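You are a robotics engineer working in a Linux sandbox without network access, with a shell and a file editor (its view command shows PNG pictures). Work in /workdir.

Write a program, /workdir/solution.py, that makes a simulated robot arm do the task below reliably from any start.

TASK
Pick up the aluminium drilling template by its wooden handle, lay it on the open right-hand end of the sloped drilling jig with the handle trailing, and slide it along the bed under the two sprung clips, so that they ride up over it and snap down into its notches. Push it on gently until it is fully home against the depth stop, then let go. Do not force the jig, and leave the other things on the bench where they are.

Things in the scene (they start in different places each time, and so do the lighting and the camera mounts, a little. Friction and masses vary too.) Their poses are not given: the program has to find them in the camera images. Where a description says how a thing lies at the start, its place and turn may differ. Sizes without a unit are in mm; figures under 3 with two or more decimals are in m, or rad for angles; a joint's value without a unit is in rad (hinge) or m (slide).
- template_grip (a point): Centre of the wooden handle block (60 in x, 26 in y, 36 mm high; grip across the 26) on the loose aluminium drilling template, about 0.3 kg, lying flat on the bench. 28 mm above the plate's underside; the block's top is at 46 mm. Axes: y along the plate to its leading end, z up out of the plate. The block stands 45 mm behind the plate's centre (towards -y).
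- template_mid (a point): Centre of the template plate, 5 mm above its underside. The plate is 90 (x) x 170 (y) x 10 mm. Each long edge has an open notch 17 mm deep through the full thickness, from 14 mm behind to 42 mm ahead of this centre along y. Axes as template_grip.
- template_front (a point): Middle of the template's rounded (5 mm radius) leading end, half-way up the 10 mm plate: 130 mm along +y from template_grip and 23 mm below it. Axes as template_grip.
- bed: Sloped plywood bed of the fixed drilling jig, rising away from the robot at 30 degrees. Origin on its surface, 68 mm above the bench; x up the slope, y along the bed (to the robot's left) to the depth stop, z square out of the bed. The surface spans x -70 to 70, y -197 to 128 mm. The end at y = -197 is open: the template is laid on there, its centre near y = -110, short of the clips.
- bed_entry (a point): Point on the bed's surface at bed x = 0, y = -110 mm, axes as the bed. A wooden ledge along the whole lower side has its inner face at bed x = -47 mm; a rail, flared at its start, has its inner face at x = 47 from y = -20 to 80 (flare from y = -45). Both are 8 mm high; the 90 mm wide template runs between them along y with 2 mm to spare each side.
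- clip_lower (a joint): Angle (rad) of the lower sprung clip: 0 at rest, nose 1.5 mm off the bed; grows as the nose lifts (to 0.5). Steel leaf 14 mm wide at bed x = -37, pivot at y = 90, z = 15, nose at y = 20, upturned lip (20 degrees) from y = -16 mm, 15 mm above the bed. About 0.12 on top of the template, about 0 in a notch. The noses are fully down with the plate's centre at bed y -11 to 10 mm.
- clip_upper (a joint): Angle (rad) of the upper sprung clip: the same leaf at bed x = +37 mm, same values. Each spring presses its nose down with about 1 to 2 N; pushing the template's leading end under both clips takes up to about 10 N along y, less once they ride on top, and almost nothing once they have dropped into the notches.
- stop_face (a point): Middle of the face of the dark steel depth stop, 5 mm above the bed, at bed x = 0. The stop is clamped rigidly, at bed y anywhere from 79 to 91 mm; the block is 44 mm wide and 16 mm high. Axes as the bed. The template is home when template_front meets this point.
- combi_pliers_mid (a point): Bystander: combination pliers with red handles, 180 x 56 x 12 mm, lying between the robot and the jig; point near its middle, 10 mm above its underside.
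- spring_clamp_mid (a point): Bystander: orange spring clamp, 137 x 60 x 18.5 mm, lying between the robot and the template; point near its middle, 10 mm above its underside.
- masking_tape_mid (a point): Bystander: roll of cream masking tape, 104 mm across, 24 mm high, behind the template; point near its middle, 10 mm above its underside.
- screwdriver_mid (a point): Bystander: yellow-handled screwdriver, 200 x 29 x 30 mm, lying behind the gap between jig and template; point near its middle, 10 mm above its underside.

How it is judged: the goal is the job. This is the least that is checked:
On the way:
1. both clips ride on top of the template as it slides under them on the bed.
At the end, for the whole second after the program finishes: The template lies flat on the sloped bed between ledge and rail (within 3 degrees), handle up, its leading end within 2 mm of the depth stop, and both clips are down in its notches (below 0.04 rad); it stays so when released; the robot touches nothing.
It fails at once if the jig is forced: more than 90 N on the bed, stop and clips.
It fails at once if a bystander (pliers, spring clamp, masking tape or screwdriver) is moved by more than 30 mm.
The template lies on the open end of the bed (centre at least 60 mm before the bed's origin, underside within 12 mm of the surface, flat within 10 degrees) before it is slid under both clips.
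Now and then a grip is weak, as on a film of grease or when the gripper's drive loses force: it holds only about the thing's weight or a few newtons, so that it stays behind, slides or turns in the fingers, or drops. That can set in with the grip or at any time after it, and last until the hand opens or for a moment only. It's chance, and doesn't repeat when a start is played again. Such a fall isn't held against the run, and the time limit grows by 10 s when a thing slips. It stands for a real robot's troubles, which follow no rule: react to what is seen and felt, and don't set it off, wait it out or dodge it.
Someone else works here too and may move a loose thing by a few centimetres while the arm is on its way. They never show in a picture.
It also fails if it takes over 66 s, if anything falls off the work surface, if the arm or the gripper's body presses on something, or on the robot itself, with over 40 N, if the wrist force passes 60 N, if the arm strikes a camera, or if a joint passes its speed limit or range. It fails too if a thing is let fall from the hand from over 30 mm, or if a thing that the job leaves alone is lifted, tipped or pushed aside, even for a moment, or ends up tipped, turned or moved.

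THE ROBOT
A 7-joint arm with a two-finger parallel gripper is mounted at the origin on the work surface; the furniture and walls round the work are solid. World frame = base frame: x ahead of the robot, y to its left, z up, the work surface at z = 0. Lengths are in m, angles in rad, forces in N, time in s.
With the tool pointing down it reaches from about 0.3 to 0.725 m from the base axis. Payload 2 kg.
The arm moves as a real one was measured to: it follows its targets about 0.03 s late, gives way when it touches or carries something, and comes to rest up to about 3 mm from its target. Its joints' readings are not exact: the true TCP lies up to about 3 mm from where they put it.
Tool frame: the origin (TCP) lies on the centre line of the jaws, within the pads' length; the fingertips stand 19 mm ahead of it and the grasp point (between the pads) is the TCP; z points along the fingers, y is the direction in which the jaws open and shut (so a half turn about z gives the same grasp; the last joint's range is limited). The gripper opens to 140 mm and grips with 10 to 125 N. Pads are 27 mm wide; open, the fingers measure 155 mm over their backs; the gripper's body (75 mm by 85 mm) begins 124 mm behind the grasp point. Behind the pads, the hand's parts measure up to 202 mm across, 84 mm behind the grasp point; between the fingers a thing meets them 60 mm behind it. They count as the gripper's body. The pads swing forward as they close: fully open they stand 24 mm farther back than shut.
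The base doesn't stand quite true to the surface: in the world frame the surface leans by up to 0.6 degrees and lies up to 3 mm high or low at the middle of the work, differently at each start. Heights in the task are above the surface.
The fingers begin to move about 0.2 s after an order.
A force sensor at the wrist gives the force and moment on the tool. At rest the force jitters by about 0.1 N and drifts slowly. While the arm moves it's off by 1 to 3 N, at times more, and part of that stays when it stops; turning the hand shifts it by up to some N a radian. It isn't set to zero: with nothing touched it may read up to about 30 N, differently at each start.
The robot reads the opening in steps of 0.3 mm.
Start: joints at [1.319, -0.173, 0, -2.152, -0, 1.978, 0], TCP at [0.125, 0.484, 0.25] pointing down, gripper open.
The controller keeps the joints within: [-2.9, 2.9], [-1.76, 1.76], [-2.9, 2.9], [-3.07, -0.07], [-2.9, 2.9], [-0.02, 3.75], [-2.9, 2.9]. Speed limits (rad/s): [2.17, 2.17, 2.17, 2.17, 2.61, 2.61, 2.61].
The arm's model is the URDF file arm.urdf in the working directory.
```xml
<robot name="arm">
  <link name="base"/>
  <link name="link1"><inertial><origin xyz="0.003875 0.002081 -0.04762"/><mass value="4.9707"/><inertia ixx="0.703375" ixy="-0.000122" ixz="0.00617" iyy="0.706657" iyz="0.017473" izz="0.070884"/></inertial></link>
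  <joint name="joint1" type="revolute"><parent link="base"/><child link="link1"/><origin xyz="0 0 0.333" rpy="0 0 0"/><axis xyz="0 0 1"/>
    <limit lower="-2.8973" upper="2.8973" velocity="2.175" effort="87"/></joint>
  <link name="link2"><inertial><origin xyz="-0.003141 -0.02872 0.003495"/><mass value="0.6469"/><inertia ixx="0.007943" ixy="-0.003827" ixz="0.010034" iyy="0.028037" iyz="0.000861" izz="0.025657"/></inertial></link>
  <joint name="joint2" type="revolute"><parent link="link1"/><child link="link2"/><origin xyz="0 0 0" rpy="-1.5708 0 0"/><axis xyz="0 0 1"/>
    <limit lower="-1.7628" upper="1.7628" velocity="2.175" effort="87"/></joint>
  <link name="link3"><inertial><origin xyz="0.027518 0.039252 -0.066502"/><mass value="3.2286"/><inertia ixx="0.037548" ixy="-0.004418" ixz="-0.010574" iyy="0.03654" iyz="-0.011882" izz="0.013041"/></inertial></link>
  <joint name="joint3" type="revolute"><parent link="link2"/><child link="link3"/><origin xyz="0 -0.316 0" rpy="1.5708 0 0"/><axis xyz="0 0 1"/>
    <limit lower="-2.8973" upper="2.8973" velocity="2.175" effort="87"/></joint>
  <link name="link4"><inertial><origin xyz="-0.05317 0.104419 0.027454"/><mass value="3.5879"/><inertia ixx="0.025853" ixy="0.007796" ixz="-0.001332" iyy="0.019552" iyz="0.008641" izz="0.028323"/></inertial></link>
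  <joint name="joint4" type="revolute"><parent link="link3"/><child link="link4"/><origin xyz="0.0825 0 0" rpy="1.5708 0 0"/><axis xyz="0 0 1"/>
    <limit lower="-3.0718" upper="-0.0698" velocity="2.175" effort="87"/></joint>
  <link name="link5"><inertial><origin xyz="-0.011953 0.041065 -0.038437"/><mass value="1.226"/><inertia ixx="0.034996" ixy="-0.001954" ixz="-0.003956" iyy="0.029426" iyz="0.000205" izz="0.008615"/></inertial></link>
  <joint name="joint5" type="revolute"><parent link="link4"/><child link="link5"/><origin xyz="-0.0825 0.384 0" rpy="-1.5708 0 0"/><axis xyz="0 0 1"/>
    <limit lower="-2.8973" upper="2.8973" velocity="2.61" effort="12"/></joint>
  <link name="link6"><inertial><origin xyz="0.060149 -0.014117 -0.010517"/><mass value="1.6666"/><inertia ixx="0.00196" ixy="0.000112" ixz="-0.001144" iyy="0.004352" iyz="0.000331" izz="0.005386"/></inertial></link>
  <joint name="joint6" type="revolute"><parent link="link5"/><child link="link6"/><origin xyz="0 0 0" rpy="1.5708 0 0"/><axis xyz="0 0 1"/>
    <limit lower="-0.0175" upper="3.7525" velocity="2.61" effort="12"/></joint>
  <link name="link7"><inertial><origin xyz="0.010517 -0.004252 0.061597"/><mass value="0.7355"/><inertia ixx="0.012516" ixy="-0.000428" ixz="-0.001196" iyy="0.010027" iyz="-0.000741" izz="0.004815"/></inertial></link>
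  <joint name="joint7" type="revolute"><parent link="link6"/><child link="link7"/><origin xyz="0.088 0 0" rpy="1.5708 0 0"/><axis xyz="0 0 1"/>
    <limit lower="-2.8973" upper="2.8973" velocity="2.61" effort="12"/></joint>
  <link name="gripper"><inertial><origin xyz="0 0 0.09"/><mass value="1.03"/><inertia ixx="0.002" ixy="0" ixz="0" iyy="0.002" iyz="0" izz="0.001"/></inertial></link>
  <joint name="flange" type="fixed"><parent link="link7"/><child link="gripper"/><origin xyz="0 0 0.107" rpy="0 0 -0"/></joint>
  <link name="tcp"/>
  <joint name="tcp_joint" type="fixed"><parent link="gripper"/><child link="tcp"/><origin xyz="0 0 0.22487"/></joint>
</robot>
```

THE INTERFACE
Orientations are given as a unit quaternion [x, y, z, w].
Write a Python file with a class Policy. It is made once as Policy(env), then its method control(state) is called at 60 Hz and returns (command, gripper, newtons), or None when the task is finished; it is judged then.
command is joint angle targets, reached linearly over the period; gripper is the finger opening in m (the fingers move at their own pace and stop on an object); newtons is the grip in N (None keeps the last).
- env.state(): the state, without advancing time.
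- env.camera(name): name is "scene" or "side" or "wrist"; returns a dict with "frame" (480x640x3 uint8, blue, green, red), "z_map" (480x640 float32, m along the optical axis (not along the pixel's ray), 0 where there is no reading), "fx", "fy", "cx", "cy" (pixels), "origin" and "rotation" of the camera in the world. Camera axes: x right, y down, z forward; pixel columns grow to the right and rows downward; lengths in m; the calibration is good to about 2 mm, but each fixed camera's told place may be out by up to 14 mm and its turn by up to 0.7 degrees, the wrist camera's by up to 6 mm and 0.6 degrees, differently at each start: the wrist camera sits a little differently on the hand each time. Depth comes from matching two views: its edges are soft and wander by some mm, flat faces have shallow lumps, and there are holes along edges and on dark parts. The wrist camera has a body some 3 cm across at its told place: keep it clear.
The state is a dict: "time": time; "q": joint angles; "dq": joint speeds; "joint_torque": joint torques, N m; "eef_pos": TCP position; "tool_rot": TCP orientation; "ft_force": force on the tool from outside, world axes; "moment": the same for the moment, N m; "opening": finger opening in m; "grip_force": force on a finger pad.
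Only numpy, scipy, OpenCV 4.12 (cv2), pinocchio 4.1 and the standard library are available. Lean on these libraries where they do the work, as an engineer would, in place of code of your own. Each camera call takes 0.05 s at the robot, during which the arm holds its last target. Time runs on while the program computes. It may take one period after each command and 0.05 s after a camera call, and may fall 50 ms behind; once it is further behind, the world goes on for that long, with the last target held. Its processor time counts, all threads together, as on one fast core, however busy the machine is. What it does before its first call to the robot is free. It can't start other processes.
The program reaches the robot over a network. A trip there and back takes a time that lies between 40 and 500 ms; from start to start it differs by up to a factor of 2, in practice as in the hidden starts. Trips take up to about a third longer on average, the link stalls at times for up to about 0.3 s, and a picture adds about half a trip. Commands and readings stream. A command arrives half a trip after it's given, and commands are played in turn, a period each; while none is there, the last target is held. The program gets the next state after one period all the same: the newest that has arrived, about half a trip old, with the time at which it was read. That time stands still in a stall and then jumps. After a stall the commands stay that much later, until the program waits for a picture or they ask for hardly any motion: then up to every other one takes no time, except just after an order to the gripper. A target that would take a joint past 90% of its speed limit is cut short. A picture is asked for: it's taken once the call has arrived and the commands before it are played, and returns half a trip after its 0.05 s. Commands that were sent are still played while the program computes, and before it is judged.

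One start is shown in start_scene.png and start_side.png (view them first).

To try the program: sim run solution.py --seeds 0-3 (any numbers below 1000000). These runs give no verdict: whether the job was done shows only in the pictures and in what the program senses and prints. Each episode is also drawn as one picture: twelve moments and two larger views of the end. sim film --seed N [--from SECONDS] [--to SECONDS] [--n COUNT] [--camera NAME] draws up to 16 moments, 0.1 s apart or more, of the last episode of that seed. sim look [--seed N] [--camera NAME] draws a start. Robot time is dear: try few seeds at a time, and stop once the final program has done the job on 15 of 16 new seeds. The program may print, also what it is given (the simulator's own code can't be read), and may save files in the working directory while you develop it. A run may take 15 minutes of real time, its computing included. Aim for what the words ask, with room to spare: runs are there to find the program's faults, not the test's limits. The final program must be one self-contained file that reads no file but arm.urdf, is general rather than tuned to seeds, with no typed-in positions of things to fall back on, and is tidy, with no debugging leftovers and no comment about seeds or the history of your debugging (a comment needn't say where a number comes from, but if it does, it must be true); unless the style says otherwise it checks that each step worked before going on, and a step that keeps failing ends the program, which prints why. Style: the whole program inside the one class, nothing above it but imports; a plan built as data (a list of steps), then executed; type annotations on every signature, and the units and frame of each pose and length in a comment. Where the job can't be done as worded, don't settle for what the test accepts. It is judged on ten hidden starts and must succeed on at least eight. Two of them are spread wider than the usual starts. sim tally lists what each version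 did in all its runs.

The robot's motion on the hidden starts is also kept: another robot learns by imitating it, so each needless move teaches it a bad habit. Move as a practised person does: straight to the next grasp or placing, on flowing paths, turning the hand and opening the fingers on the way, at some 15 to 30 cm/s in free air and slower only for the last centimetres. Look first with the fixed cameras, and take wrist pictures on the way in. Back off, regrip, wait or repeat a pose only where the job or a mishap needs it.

View /workdir/start_scene.png

View /workdir/start_side.png

```bash
cd /workdir; ls -la; sim --help; sim run --help; sim look --help; nproc; python3 -V
```

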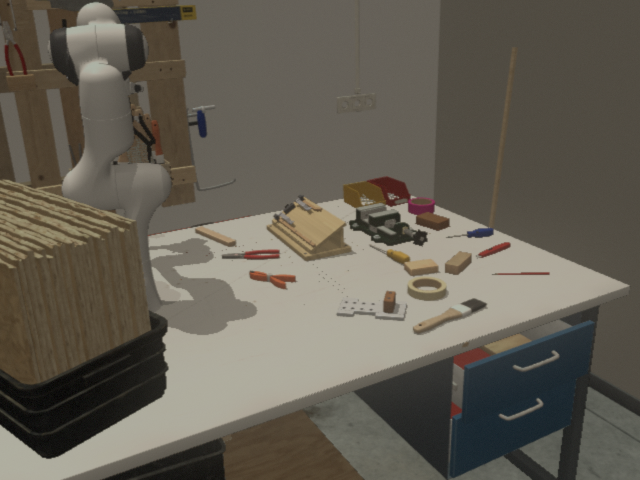

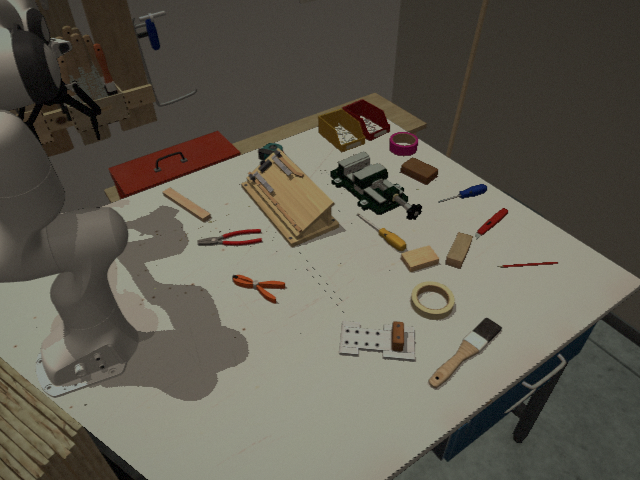

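```text
total 828
drwxr-xr-x  3 agent agent   4096 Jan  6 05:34 .
drwxr-xr-x 23 root  root    4096 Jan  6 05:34 ..
-rw-r--r--  1 agent agent   3564 Jan  1  1970 arm.urdf
drwxr-xr-x  2 agent agent   4096 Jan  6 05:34 pics
-rw-r--r--  1 agent agent 376585 Jan  1  1970 start_scene.png
-rw-r--r--  1 agent agent 453511 Jan  1  1970 start_side.png
usage: sim [-h] {run,look,film,tally} ...

positional arguments:
  {run,look,film,tally}

options:
  -h, --help            show this help message and exit
usage: sim run [-h] [--seeds SEEDS] [--film] program

positional arguments:
  program

options:
  -h, --help     show this help message and exit
  --seeds SEEDS
  --film
usage: sim look [-h] [--seed SEED] [--camera CAMERA]

options:
  -h, --help       show this help message and exit
  --seed SEED
  --camera CAMERA
4
Python 3.13.15
```

```bash
cd /workdir; mkdir -p dev data; cat > dev/grab.py <<'E'
import numpy as np, pickle, time, os
class Policy:
    def __init__(s, env): s.env=env
    def control(s, st):
        d={'st':st}
        for n in ('scene','side','wrist'):
            d[n]=s.env.camera(n); print(n, s.env.state()['time'], {k:v for k,v in d[n].items() if k not in('frame','z_map')})
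        print(st)
        f='data/start_%d.pkl'%(time.time()*1000); print(f)
        pickle.dump(d,open(f,'wb'))
        return None
E
sim run dev/grab.py --seeds 0-7; ls data pics; sim tally
```

```text
seed 0: ran (1.96 s)
  peaks (forces smoothed over 0.04 s; joint_speed as a share of its limit): {'wrist_N': 0.05, 'joint_speed': 0.0}
  printed:
    scene 0.1667 {'fx': 652.1579381403834, 'fy': 652.1579381403834, 'cx': 329.2522816669102, 'cy': 236.62131401943256, 'origin': array([-0.28968678, -1.62042743,  0.77246699]), 'rotation': array([ 0.7930885 , -0.2150014 ,  0.12642969, -0.55569827])}
    side 0.3917 {'fx': 508.5246327161503, 'fy': 508.5246327161503, 'cx': 314.7631121473388, 'cy': 227.43464435208168, 'origin': array([ 0.00384615, -0.84800432,  0.96998685]), 'rotation': array([ 0.86925038, -0.28174837,  0.1104819 , -0.39091609])}
    wrist 0.6083 {'fx': 450.31790963880553, 'fy': 450.31790963880553, 'cx': 314.4838462663338, 'cy': 243.5717081204091, 'origin': array([0.11832005, 0.40809484, 0.45468455]), 'rotation': array([0.1253483 , 0.98596049, 0.10939522, 0.01422675])}
    {'time': 0.0, 'q': array([ 1.31883032e+00, -1.74306926e-01, -1.37037425e-05, -2.15439757e+00,
           -1.04256932e-04,  1.97886296e+00,  4.83696528e-06]), 'dq': array([-0.00177185, -0.00079486, -0.00145888,  0.00056043,  0.00115465,
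            0.00285257,  0.00021594]), 'joint_torque': array([  0.03854643, -25.9198924 ,  -0.13956473,  24.79373138,
             0.65081558,   2.80141366,   0.09235221]), 'eef_pos': array([0.12447685, 0.48338423, 0.24941371]), 'tool_rot': array([ 7.90343446e-01,  6.12663740e-01, -4.56571509e-04,  4.12937239e-04]), 'ft_force': array([ 2.74671127,  5.26107958, -8.81115342]), 'moment': array([ 0.13255012, -0.16809855, -0.06115534]), 'grip_force': 0.0, 'opening': 0.13991599999999998}
    data/start_1799214390459.pkl
seed 1: ran (1.8 s)
  peaks (forces smoothed over 0.04 s; joint_speed as a share of its limit): {'wrist_N': 0.03, 'joint_speed': 0.0}
  printed:
    scene 0.1333 {'fx': 652.1579381403834, 'fy': 652.1579381403834, 'cx': 329.2522816669102, 'cy': 236.62131401943256, 'origin': array([-0.26375323, -1.59495681,  0.78110808]), 'rotation': array([ 0.79871877, -0.20477505,  0.13454247, -0.54955784])}
    side 0.3 {'fx': 508.5246327161503, 'fy': 508.5246327161503, 'cx': 314.7631121473388, 'cy': 227.43464435208168, 'origin': array([ 0.02975525, -0.83788563,  1.00069594]), 'rotation': array([ 0.87996832, -0.27685981,  0.10759461, -0.37071255])}
    wrist 0.4667 {'fx': 450.31790963880553, 'fy': 450.31790963880553, 'cx': 314.4838462663338, 'cy': 243.5717081204091, 'origin': array([0.118302  , 0.40810131, 0.4546739 ]), 'rotation': array([0.12532708, 0.98596331, 0.10939423, 0.01422625])}
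    {'time': 0.0, 'q': array([ 1.31886836e+00, -1.74299939e-01, -1.12686214e-05, -2.15439471e+00,
           -1.06836243e-04,  1.97886637e+00,  7.52638228e-07]), 'dq': array([-0.00152903, -0.00033389,  0.00195675,  0.00124622,  0.00096069,
            0.00134762,  0.00096028]), 'joint_torque': array([ -0.15042603, -25.67693229,  -0.35001201,  24.84917919,
             0.65738945,   2.82487493,   0.09583975]), 'eef_pos': array([0.12445844, 0.48339074, 0.24941187]), 'tool_rot': array([ 7.90329492e-01,  6.12681740e-01, -4.55995293e-04,  4.14269184e-04]), 'ft_force': array([ 0.77846143, -5.02844538, -2.27242325]), 'moment': array([-0.05397569,  0.00680943, -0.05188249]), 'grip_force': 0.0, 'opening': 0.13991599999999998}
    data/start_1799214390234.pkl
seed 2: ran (1.85 s)
  peaks (forces smoothed over 0.04 s; joint_speed as a share of its limit): {'wrist_N': 0.03, 'joint_speed': 0.0}
  printed:
    scene 0.1417 {'fx': 652.1579381403834, 'fy': 652.1579381403834, 'cx': 329.2522816669102, 'cy': 236.62131401943256, 'origin': array([-0.29841211, -1.61531771,  0.76604246]), 'rotation': array([ 0.7971714 , -0.19957706,  0.13844011, -0.55273962])}
    side 0.325 {'fx': 508.5246327161503, 'fy': 508.5246327161503, 'cx': 314.7631121473388, 'cy': 227.43464435208168, 'origin': array([ 0.0270363 , -0.84541728,  0.98523233]), 'rotation': array([ 0.86954377, -0.26909459,  0.11442342, -0.39798117])}
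    wrist 0.5083 {'fx': 450.31790963880553, 'fy': 450.31790963880553, 'cx': 314.4838462663338, 'cy': 243.5717081204091, 'origin': array([0.11832346, 0.40807838, 0.4546597 ]), 'rotation': array([0.12535445, 0.98595967, 0.10939553, 0.01422677])}
    {'time': 0.0, 'q': array([ 1.31882492e+00, -1.74306200e-01, -1.75921470e-05, -2.15439903e+00,
           -1.04723243e-04,  1.97887051e+00,  2.12103662e-06]), 'dq': array([ 0.00111502,  0.00073609,  0.00147365, -0.00062338,  0.00115216,
            0.00057864,  0.00020065]), 'joint_torque': array([  0.08542378, -25.97119123,  -0.09858857,  24.78392462,
             0.65520779,   2.79790718,   0.07812638]), 'eef_pos': array([0.12448184, 0.48338485, 0.24941331]), 'tool_rot': array([ 7.90345386e-01,  6.12661240e-01, -4.54532763e-04,  4.11196238e-04]), 'ft_force': array([-0.20552632, -1.90554071, -7.564928  ]), 'moment': array([ 0.05661598,  0.11208122, -0.03123453]), 'grip_force': 0.0, 'opening': 0.13991599999999998}
    data/start_1799214390257.pkl
seed 3: ran (1.93 s)
  peaks (forces smoothed over 0.04 s; joint_speed as a share of its limit): {'wrist_N': 0.03, 'joint_speed': 0.0}
  printed:
    scene 0.1583 {'fx': 652.1579381403834, 'fy': 652.1579381403834, 'cx': 329.2522816669102, 'cy': 236.62131401943256, 'origin': array([-0.29259638, -1.59870907,  0.76868589]), 'rotation': array([ 0.80246168, -0.18306653,  0.14674102, -0.54864285])}
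    side 0.375 {'fx': 508.5246327161503, 'fy': 508.5246327161503, 'cx': 314.7631121473388, 'cy': 227.43464435208168, 'origin': array([-0.00666444, -0.84027784,  0.98025018]), 'rotation': array([ 0.87805516, -0.25447999,  0.13125654, -0.38344595])}
    wrist 0.5833 {'fx': 450.31790963880553, 'fy': 450.31790963880553, 'cx': 314.4838462663338, 'cy': 243.5717081204091, 'origin': array([0.11835384, 0.40807985, 0.4546786 ]), 'rotation': array([0.12539121, 0.98595503, 0.10939516, 0.01422732])}
    {'time': 0.0, 'q': array([ 1.31876768e+00, -1.74306309e-01, -3.63247942e-05, -2.15439903e+00,
           -9.52721525e-05,  1.97886726e+00,  2.88961790e-06]), 'dq': array([ 9.26092893e-05,  5.87956399e-04, -9.93827805e-05, -1.00992291e-03,
            3.61607840e-04, -9.38824460e-04,  1.82345691e-04]), 'joint_torque': array([  0.3572777 , -25.90996659,   0.20606887,  24.78224565,
             0.66454915,   2.8095351 ,   0.08801456]), 'eef_pos': array([0.12451543, 0.4833751 , 0.24941309]), 'tool_rot': array([ 7.90369955e-01,  6.12629543e-01, -4.59436740e-04,  4.07426752e-04]), 'ft_force': array([2.48718218, 0.00346033, 0.25856379]), 'moment': array([-0.00061087, -0.0362393 , -0.02397931]), 'grip_force': 0.0, 'opening': 0.13991599999999998}
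    data/start_1799214390318.pkl
seed 4: ran (1.82 s)
  peaks (forces smoothed over 0.04 s; joint_speed as a share of its limit): {'wrist_N': 0.08, 'joint_speed': 0.0}
  printed:
    scene 0.1333 {'fx': 652.1579381403834, 'fy': 652.1579381403834, 'cx': 329.2522816669102, 'cy': 236.62131401943256, 'origin': array([-0.27450673, -1.58666403,  0.81299434]), 'rotation': array([ 0.80639115, -0.20269686,  0.13319269, -0.53935796])}
    side 0.3 {'fx': 508.5246327161503, 'fy': 508.5246327161503, 'cx': 314.7631121473388, 'cy': 227.43464435208168, 'origin': array([ 0.01601598, -0.83815082,  1.00437339]), 'rotation': array([ 0.87700759, -0.26839447,  0.11979453, -0.38009388])}
    wrist 0.475 {'fx': 450.31790963880553, 'fy': 450.31790963880553, 'cx': 314.4838462663338, 'cy': 243.5717081204091, 'origin': array([0.11830625, 0.40810521, 0.45467356]), 'rotation': array([0.12533349, 0.98596248, 0.1093943 , 0.01422642])}
    {'time': 0.0, 'q': array([ 1.31885759e+00, -1.74299868e-01, -1.18594068e-05, -2.15439121e+00,
           -1.05382481e-04,  1.97886497e+00, -1.64372712e-06]), 'dq': array([-0.00053194, -0.00053602, -0.00065845,  0.00041626,  0.00071426,
           -0.00064191,  0.00019498]), 'joint_torque': array([ -0.07496759, -25.68160837,  -0.28197109,  24.84020598,
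             0.64688528,   2.83850956,   0.07882125]), 'eef_pos': array([0.12446378, 0.48339036, 0.24941337]), 'tool_rot': array([ 7.90332415e-01,  6.12677971e-01, -4.55635289e-04,  4.13076065e-04]), 'ft_force': array([-6.2053021 , -0.53124421, -1.86997207]), 'moment': array([ 0.0138767 ,  0.18968718, -0.05728419]), 'grip_force': 0.0, 'opening': 0.13991599999999998}
    data/start_1799214398387.pkl
seed 5: ran (1.87 s)
  peaks (forces smoothed over 0.04 s; joint_speed as a share of its limit): {'wrist_N': 0.03, 'joint_speed': 0.0}
  printed:
    scene 0.1417 {'fx': 652.1579381403834, 'fy': 652.1579381403834, 'cx': 329.2522816669102, 'cy': 236.62131401943256, 'origin': array([-0.27896114, -1.58999649,  0.76230306]), 'rotation': array([ 0.79382749, -0.20874329,  0.13427271, -0.55518915])}
    side 0.3333 {'fx': 508.5246327161503, 'fy': 508.5246327161503, 'cx': 314.7631121473388, 'cy': 227.43464435208168, 'origin': array([ 0.02822047, -0.85785083,  0.97835929]), 'rotation': array([ 0.87447341, -0.25945954,  0.10511751, -0.39614052])}
    wrist 0.525 {'fx': 450.31790963880553, 'fy': 450.31790963880553, 'cx': 314.4838462663338, 'cy': 243.5717081204091, 'origin': array([0.11831759, 0.40807958, 0.45466665]), 'rotation': array([0.12534556, 0.98596079, 0.10939567, 0.01422663])}
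    {'time': 0.0, 'q': array([ 1.31883769e+00, -1.74308750e-01, -1.57264218e-05, -2.15440302e+00,
           -1.03051817e-04,  1.97886554e+00, -2.40195470e-06]), 'dq': array([-0.0008738 , -0.00171228,  0.00087819,  0.00018606,  0.00102907,
           -0.00188791, -0.00087212]), 'joint_torque': array([  0.02894166, -26.01630028,  -0.16131717,  24.76107771,
             0.64448197,   2.79215602,   0.0976904 ]), 'eef_pos': array([0.1244736 , 0.4833838 , 0.24941227]), 'tool_rot': array([ 7.90339727e-01,  6.12668537e-01, -4.57433756e-04,  4.12683278e-04]), 'ft_force': array([ 1.19637741, -6.1853419 , -1.21214619]), 'moment': array([-0.36457097, -0.11731828,  0.25512143]), 'grip_force': 0.0, 'opening': 0.13991599999999998}
    data/start_1799214398415.pkl
seed 6: ran (1.82 s)
  peaks (forces smoothed over 0.04 s; joint_speed as a share of its limit): {'wrist_N': 0.07, 'joint_speed': 0.0}
  printed:
    scene 0.1333 {'fx': 652.1579381403834, 'fy': 652.1579381403834, 'cx': 329.2522816669102, 'cy': 236.62131401943256, 'origin': array([-0.26446341, -1.58289536,  0.80832205]), 'rotation': array([ 0.79889622, -0.20812007,  0.12839807, -0.54951324])}
    side 0.3083 {'fx': 508.5246327161503, 'fy': 508.5246327161503, 'cx': 314.7631121473388, 'cy': 227.43464435208168, 'origin': array([ 0.01041105, -0.84189377,  1.00724006]), 'rotation': array([ 0.87600988, -0.26284935,  0.11740802, -0.38695253])}
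    wrist 0.4833 {'fx': 450.31790963880553, 'fy': 450.31790963880553, 'cx': 314.4838462663338, 'cy': 243.5717081204091, 'origin': array([0.11830326, 0.40810013, 0.45467607]), 'rotation': array([0.12532823, 0.98596314, 0.10939446, 0.01422614])}
    {'time': 0.0, 'q': array([ 1.31886361e+00, -1.74303781e-01, -1.11089193e-05, -2.15439542e+00,
           -1.09433350e-04,  1.97886841e+00,  1.17128125e-06]), 'dq': array([ 0.00011379, -0.00122958, -0.00063052,  0.00021823,  0.00027541,
           -0.00098874,  0.00012704]), 'joint_torque': array([ -0.11917881, -25.75048053,  -0.33492814,  24.82399487,
             0.63629576,   2.82134294,   0.08700187]), 'eef_pos': array([0.12446152, 0.48339068, 0.24941363]), 'tool_rot': array([ 7.90330713e-01,  6.12680168e-01, -4.53212068e-04,  4.13635263e-04]), 'ft_force': array([-2.73880257,  7.00692705,  0.77850194]), 'moment': array([0.18962775, 0.06568942, 0.07686988]), 'grip_force': 0.0, 'opening': 0.13991599999999998}
    data/start_1799214398519.pkl
seed 7: ran (1.96 s)
  peaks (forces smoothed over 0.04 s; joint_speed as a share of its limit): {'wrist_N': 0.03, 'joint_speed': 0.0}
  printed:
    scene 0.1583 {'fx': 652.1579381403834, 'fy': 652.1579381403834, 'cx': 329.2522816669102, 'cy': 236.62131401943256, 'origin': array([-0.30946927, -1.6090262 ,  0.75493825]), 'rotation': array([ 0.78917296, -0.21432223,  0.1397151 , -0.55834731])}
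    side 0.3833 {'fx': 508.5246327161503, 'fy': 508.5246327161503, 'cx': 314.7631121473388, 'cy': 227.43464435208168, 'origin': array([-0.00101218, -0.86500596,  0.96291338]), 'rotation': array([ 0.87388933, -0.25050052,  0.12264601, -0.39815183])}
    wrist 0.6 {'fx': 450.31790963880553, 'fy': 450.31790963880553, 'cx': 314.4838462663338, 'cy': 243.5717081204091, 'origin': array([0.1183293 , 0.40809785, 0.45466871]), 'rotation': array([0.12536491, 0.98595832, 0.10939568, 0.01422699])}
    {'time': 0.0, 'q': array([ 1.31880466e+00, -1.74307500e-01, -2.31330800e-05, -2.15440472e+00,
           -1.00816478e-04,  1.97886662e+00,  1.18383672e-06]), 'dq': array([ 9.79091142e-05,  2.22963385e-04,  1.50980911e-03, -5.60110590e-04,
            9.30381191e-04,  6.54181544e-04, -6.26154227e-04]), 'joint_torque': array([ 1.86900281e-01, -2.60332784e+01, -1.91357285e-02,  2.47874752e+01,
            6.50524096e-01,  2.77951928e+00,  9.05483168e-02]), 'eef_pos': array([0.1244923 , 0.48337854, 0.24941094]), 'tool_rot': array([ 7.90353449e-01,  6.12650835e-01, -4.59199164e-04,  4.11927121e-04]), 'ft_force': array([ 1.47374029, -4.91999152,  0.54264473]), 'moment': array([-0.11170314, -0.02695635,  0.02082549]), 'grip_force': 0.0, 'opening': 0.13991599999999998}
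    data/start_1799214399313.pkl
8 run
data:
start_1799214390234.pkl
start_1799214390257.pkl
start_1799214390318.pkl
start_1799214390459.pkl
start_1799214398387.pkl
start_1799214398415.pkl
start_1799214398519.pkl
start_1799214399313.pkl

pics:
version 1, dev/grab.py: 8 runs, on seeds 0-7; peak wrist force 0 N, highest fall 0 mm, largest shift of a thing to be left alone 0 mm
The program as it stands hasn't run.
```

```bash
cd /workdir; cd data; mv start_1799214390459.pkl s0.pkl; mv start_1799214390234.pkl s1.pkl; mv start_1799214390257.pkl s2.pkl; mv start_1799214390318.pkl s3.pkl; mv start_1799214398387.pkl s4.pkl; mv start_1799214398415.pkl s5.pkl; mv start_1799214398519.pkl s6.pkl; mv start_1799214399313.pkl s7.pkl; cd ..; ls -R . | head -40
cat > dev/u.py <<'E'
import numpy as np, cv2, pickle
from scipy.spatial.transform import Rotation as Rot
def cloud(c):
    v,u=np.mgrid[:480,:640]; z=c['z_map']
    P=np.dstack([(u-c['cx'])/c['fx']*z,(v-c['cy'])/c['fy']*z,z])
    return P@Rot.from_quat(c['rotation']).as_matrix().T+c['origin']
E
cat > dev/v1.py <<'E'
from u import *
ims=[];hs=[]
for i in range(8):
    d=pickle.load(open(f'data/s{i}.pkl','rb')); c=d['side']
    ims.append(c['frame'][80:440,140:620])
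    if i<2:
      for n in('side','scene'):
        c=d[n];P=cloud(c); h=cv2.applyColorMap(np.clip((P[...,2]+.02)/.14*255,0,255).astype('u1'),cv2.COLORMAP_TURBO); h[c['z_map']==0]=0
        hs.append(cv2.resize(h[110:410,180:580],None,fx=2,fy=2,interpolation=0))
cv2.imwrite('pics/a.png',np.vstack([np.hstack(ims[:4]),np.hstack(ims[4:])]))
cv2.imwrite('pics/b.png',np.vstack([np.hstack(hs[:2]),np.hstack(hs[2:])]))
cv2.imwrite('pics/c.png',d['wrist']['frame'])
st=d['st'];R=Rot.from_quat(st['tool_rot']);c=d['wrist']
print(R.inv().apply(c['origin']-st['eef_pos']),(R.inv()*Rot.from_quat(c['rotation'])).as_matrix().round(3),R.as_matrix().round(2))
E
python3 dev/v1.py
```

View /workdir/pics/a.png

View /workdir/pics/b.png

View /workdir/pics/c.png

```text
.:
arm.urdf
data
dev
pics
start_scene.png
start_side.png

./data:
s0.pkl
s1.pkl
s2.pkl
s3.pkl
s4.pkl
s5.pkl
s6.pkl
s7.pkl

./dev:
grab.py

./pics:
[-0.07469253  0.01281858 -0.20516488] [[ 0.001  0.975  0.22 ]
 [-1.     0.001  0.001]
 [ 0.001 -0.22   0.975]] [[ 0.25  0.97 -0.  ]
 [ 0.97 -0.25 -0.  ]
 [-0.    0.   -1.  ]]
```

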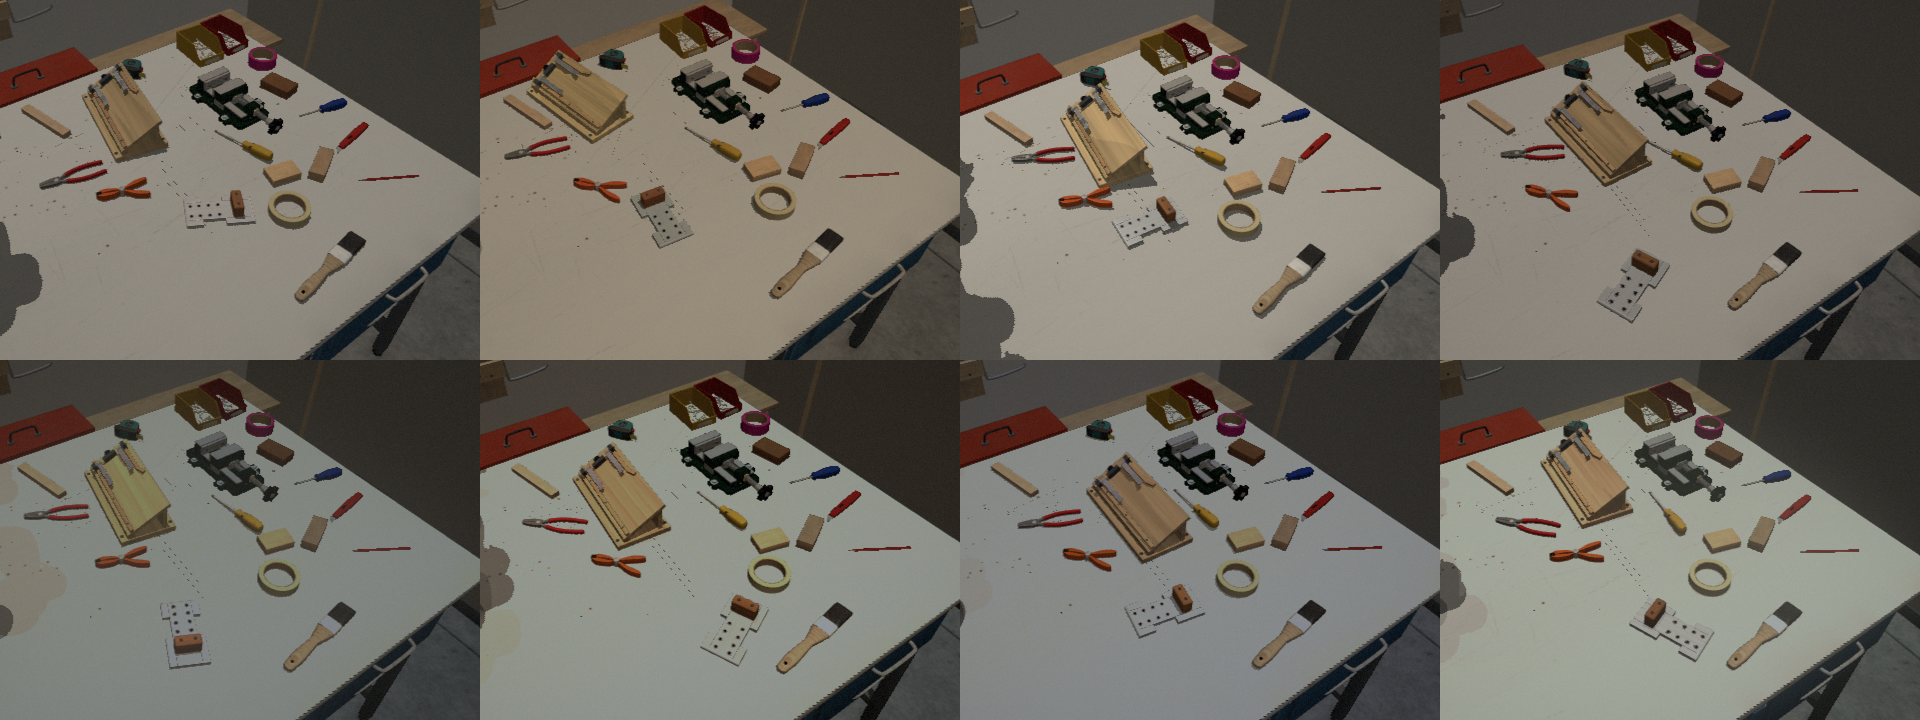

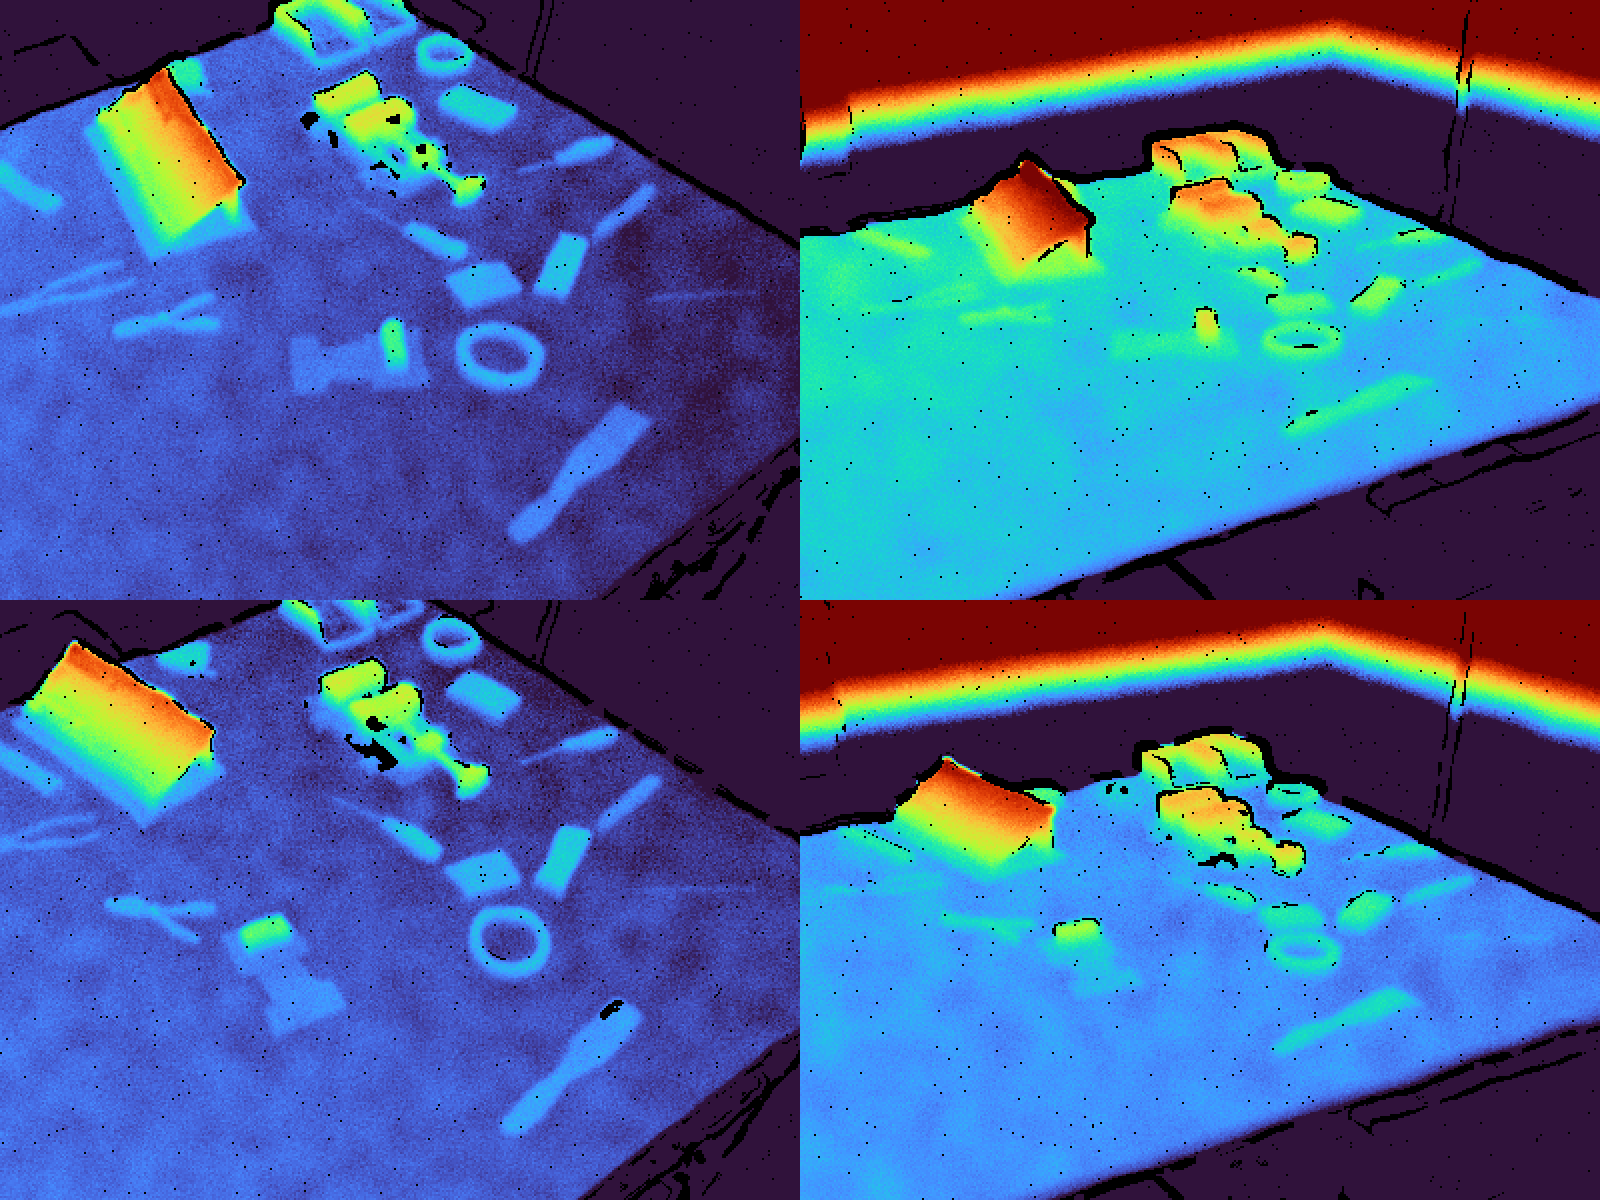

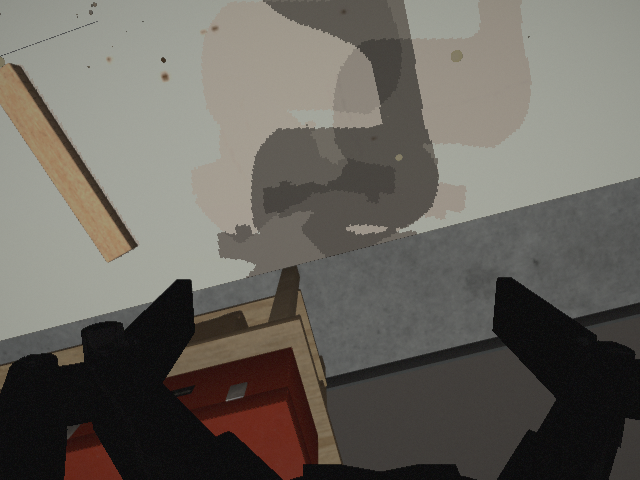

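```bash
cd /workdir; cat > dev/v2.py <<'E'
from u import *
out=[]
for i in range(8):
    d=pickle.load(open(f'data/s{i}.pkl','rb'))
    for n in ('scene','wrist','side'):
        c=d[n];P=cloud(c)[c['z_map']>0];C=c['frame'][c['z_map']>0]
        m=(P[:,0]>.1)&(P[:,0]<.9)&(abs(P[:,1])<.6)&(abs(P[:,2])<.05);Q=P[m][::7];A=np.c_[Q[:,:2]-[.5,0],np.ones(len(Q))];k=np.ones(len(Q),bool)
        for t in(.02,.01,.006,.004,.004):
            w=np.linalg.lstsq(A[k],Q[k,2],rcond=None)[0];k=abs(A@w-Q[:,2])<t
        print(i,n,w.round(4),(A@w-Q[:,2])[k].std().round(4))
    h=P[:,2]-np.c_[P[:,:2]-[.5,0],np.ones(len(P))]@w
    im=np.zeros((300,400,3),'u1');o=np.argsort(h);r=((1.0-P[o,0])/.003).astype(int);cc=((.6-P[o,1])/.003).astype(int);k=(r>=0)&(r<300)&(cc>=0)&(cc<400)&(h[o]<.2)&(h[o]>-.02)
    im[r[k],cc[k]]=cv2.applyColorMap(np.clip((h[o][k]+.005)/.11*255,0,255).astype('u1')[:,None],cv2.COLORMAP_TURBO)[:,0]
    for g in np.arange(0,1.2,.1): im[min(299,int(g/.003)),::4]=255; im[::4,min(399,int(g/.003))]=255
    out.append(im)
cv2.imwrite('pics/a.png',np.vstack([np.hstack(out[:4]),np.hstack(out[4:])]))
E
python3 dev/v2.py
```

View /workdir/pics/a.png

```text
0 scene [-0.0071  0.0153  0.0222] 0.002
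0 wrist [ 0.0064 -0.0014  0.0102] 0.0009
0 side [-0.0095  0.0116 -0.0062] 0.0019
1 scene [-0.0052  0.0071  0.0088] 0.002
1 wrist [-0.0075 -0.0053  0.0027] 0.0009
1 side [-0.0126 -0.0022 -0.0067] 0.0019
2 scene [0.0017 0.0196 0.0103] 0.002
2 wrist [-0.0046  0.0009 -0.0023] 0.0009
2 side [0.0098 0.0145 0.0064] 0.0019
3 scene [ 0.0154 -0.0004 -0.0124] 0.0021
3 wrist [ 0.013  -0.0022  0.0016] 0.0009
3 side [ 0.0134 -0.0072 -0.0092] 0.0019
4 scene [-0.0099 -0.0011  0.0032] 0.0021
4 wrist [-0.0055 -0.0063 -0.0027] 0.0009
4 side [-0.012   0.0036 -0.0025] 0.0019
5 scene [-0.003   0.0048 -0.0072] 0.002
5 wrist [-0.0028  0.0016 -0.0014] 0.0009
5 side [0.003  0.0149 0.0072] 0.0019
6 scene [-0.0021  0.0055  0.0158] 0.002
6 wrist [-0.0054 -0.0029  0.0088] 0.0009
6 side [0.0015 0.0025 0.0089] 0.0019
7 scene [-0.0002  0.0149  0.0053] 0.002
7 wrist [0.0018 0.008  0.0006] 0.0009
7 side [ 0.0039  0.0092 -0.0002] 0.0019
```

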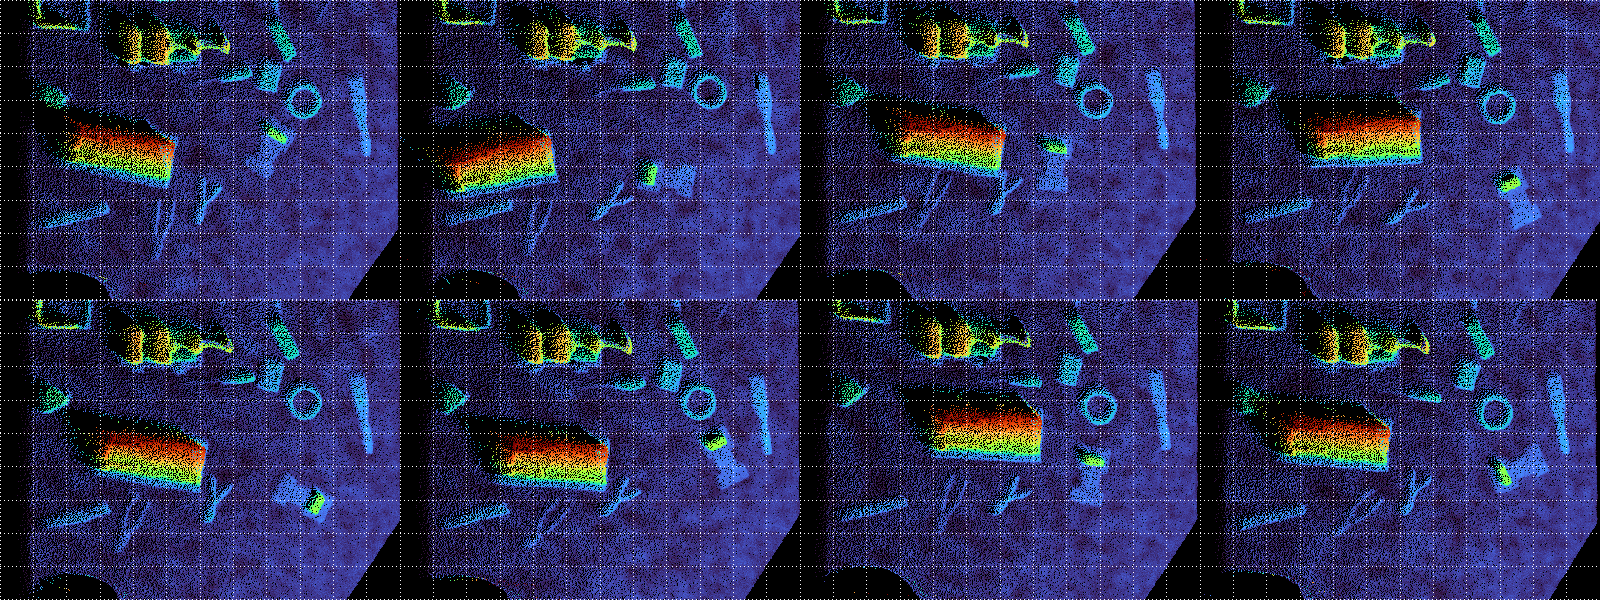

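```bash
cd /workdir; cat > dev/k.py <<'E'
from u import *
import pinocchio as pin
np.set_printoptions(precision=2,suppress=True)
m=pin.buildModelFromUrdf('arm.urdf');d=m.createData();f=m.getFrameId('tcp')
def ik(p,R,q,q3):
    q=q.copy();idx=[0,1,3,4,5,6]
    for s in np.linspace(0,q3,10):
      q[2]=s
      for _ in range(30):
        J=pin.computeFrameJacobian(m,d,q,f,pin.LOCAL_WORLD_ALIGNED);pin.framesForwardKinematics(m,d,q);T=d.oMf[f]
        e=np.r_[p-T.translation,pin.log3(R@T.rotation.T)];dq=np.linalg.solve(J[:,idx],e);q[idx]+=dq*min(1,.3/(abs(dq).max()+1e-9))
    return q
q0=np.array([0,-0.173,0,-2.152,0,1.978,0]);F=np.diag([1,-1,-1.])
for p in([.35,-.15,.04],[.45,-.3,.04],[.6,-.35,.04]):
    for q3 in(0,.3,.6,.9): print(p,q3,ik(np.array(p),F,q0,q3))
for yaw in(-.3,0,.3):
  R=Rot.from_euler('ZY',[yaw,-np.pi/6]).as_matrix()
  for y in(-.16,-.04): print(yaw,y,ik(np.array([.52,.27,.068])+R@[0,y,.04],R@F,q0,0))
E
python3 dev/k.py
```

```text
[0.35, -0.15, 0.04] 0 [-0.4  -0.18  0.   -2.78 -0.    2.6  -0.4 ]
[0.35, -0.15, 0.04] 0.3 [-0.68 -0.19  0.3  -2.78  0.11  2.6  -0.48]
[0.35, -0.15, 0.04] 0.6 [-0.96 -0.21  0.6  -2.78  0.23  2.59 -0.57]
[0.35, -0.15, 0.04] 0.9 [-1.23 -0.27  0.9  -2.77  0.39  2.56 -0.68]
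[0.45, -0.3, 0.04] 0 [-0.59  0.22  0.   -2.25 -0.    2.48 -0.59]
[0.45, -0.3, 0.04] 0.3 [-0.89  0.23  0.3  -2.25 -0.11  2.47 -0.51]
[0.45, -0.3, 0.04] 0.6 [-1.19  0.27  0.6  -2.25 -0.24  2.46 -0.42]
[0.45, -0.3, 0.04] 0.9 [-1.49  0.36  0.9  -2.23 -0.43  2.42 -0.29]
[0.6, -0.35, 0.04] 0 [-0.53  0.63  0.   -1.6  -0.    2.23 -0.53]
[0.6, -0.35, 0.04] 0.3 [-0.78  0.65  0.3  -1.6  -0.22  2.21 -0.4 ]
[0.6, -0.35, 0.04] 0.6 [-1.01  0.73  0.6  -1.58 -0.47  2.16 -0.27]
[0.6, -0.35, 0.04] 0.9 [-1.22  0.87  0.9  -1.56 -0.74  2.06 -0.13]
-0.3 -0.16 [ 0.31 -0.26  0.   -2.8  -1.07  2.81  1.59]
-0.3 -0.04 [ 0.57 -0.03  0.   -2.52 -0.96  2.66  1.7 ]
0 -0.16 [ 0.1  -0.15  0.   -2.74 -1.08  3.09  1.16]
0 -0.04 [ 0.42 -0.05  0.   -2.59 -1.06  2.91  1.41]
0.3 -0.16 [ 0.31 -0.03  0.   -2.65  0.77  3.15 -0.75]
0.3 -0.04 [ 0.3  -0.02  0.   -2.64 -0.81  3.14  0.81]
```

```bash
cd /workdir; cat >> dev/k.py <<'E'
print()
def sv(q):
    J=pin.computeFrameJacobian(m,d,q,f,pin.LOCAL_WORLD_ALIGNED).copy();J[3:]*=.25;return np.linalg.svd(J)[1][-1].round(3)
for t in (0,15,22):
 G=Rot.from_euler('y',t,degrees=True).as_matrix()@F
 for yaw in(-.3,0,.3):
  R=Rot.from_euler('ZY',[yaw,-np.pi/6]).as_matrix()
  for x in(.47,.58): q=ik(np.array([x,.2,.068])+R@[0,-.16,.04],R@G,q0,0);print('jig',t,yaw,x,q,sv(q))
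 for yaw in(2.,2.7):
  q=ik(np.array([.35,-.15,.04]),Rot.from_euler('z',yaw).as_matrix()@G,q0+[0,0,0,0,0,0,-2],0);print('pick',t,yaw,q,sv(q))
E
python3 dev/k.py | tail -25
```

```text

jig 0 -0.3 0.47 [ 0.11 -0.5   0.   -3.04 -1.03  2.91  1.38] 0.042
jig 0 -0.3 0.58 [ 0.07 -0.14  0.   -2.69 -1.1   2.94  1.42] 0.036
jig 0 0 0.47 [-0.08 -0.33  0.   -2.99 -0.79  3.2   0.72] 0.023
jig 0 0 0.58 [-0.03 -0.02  0.   -2.66 -0.64  3.17  0.61] 0.012
jig 0 0.3 0.47 [ 0.21 -0.18  0.   -2.78  1.1   3.09 -1.18] 0.022
jig 0 0.3 0.58 [ 0.13  0.09  0.   -2.46  0.87  3.03 -1.01] 0.028
pick 0 2.0 [-0.4  -0.18  0.   -2.78 -0.    2.6  -2.4 ] 0.088
pick 0 2.7 [-0.4  -0.18  0.   -2.78 -0.    2.6  -3.1 ] 0.088
jig 15 -0.3 0.47 [ 0.17 -0.43  0.   -2.9  -0.27  2.69  0.71] 0.085
jig 15 -0.3 0.58 [ 0.13 -0.1   0.   -2.57 -0.26  2.7   0.65] 0.068
jig 15 0 0.47 [ 0.09 -0.3   0.   -2.8  -0.07  2.76  0.15] 0.071
jig 15 0 0.58 [ 0.08  0.01  0.   -2.45 -0.05  2.72  0.12] 0.064
jig 15 0.3 0.47 [ 0.07 -0.15  0.   -2.64  0.15  2.74 -0.37] 0.065
jig 15 0.3 0.58 [ 0.05  0.14  0.   -2.28  0.14  2.67 -0.37] 0.073
pick 15 2.0 [-0.37 -0.27  0.   -2.94 -0.58  2.81 -1.83] 0.057
pick 15 2.7 [-0.41 -0.3   0.   -3.04 -0.06  3.   -3.06] 0.049
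jig 22 -0.3 0.47 [ 0.16 -0.36  0.   -2.79 -0.11  2.55  0.55] 0.099
jig 22 -0.3 0.58 [ 0.13 -0.04  0.   -2.45 -0.1   2.54  0.51] 0.088
jig 22 0 0.47 [ 0.09 -0.23  0.   -2.67 -0.02  2.58  0.11] 0.089
jig 22 0 0.58 [ 0.08  0.07  0.   -2.31 -0.02  2.53  0.09] 0.089
jig 22 0.3 0.47 [ 0.07 -0.09  0.   -2.52  0.06  2.56 -0.28] 0.086
jig 22 0.3 0.58 [ 0.06  0.2   0.   -2.14  0.05  2.47 -0.28] 0.097
pick 22 2.0 [-0.36 -0.27  0.   -2.95 -0.99  2.82 -1.43] 0.047
pick 22 2.7 [-0.57 -0.29  0.   -3.12 -0.56  3.23 -2.7 ] 0.025
```

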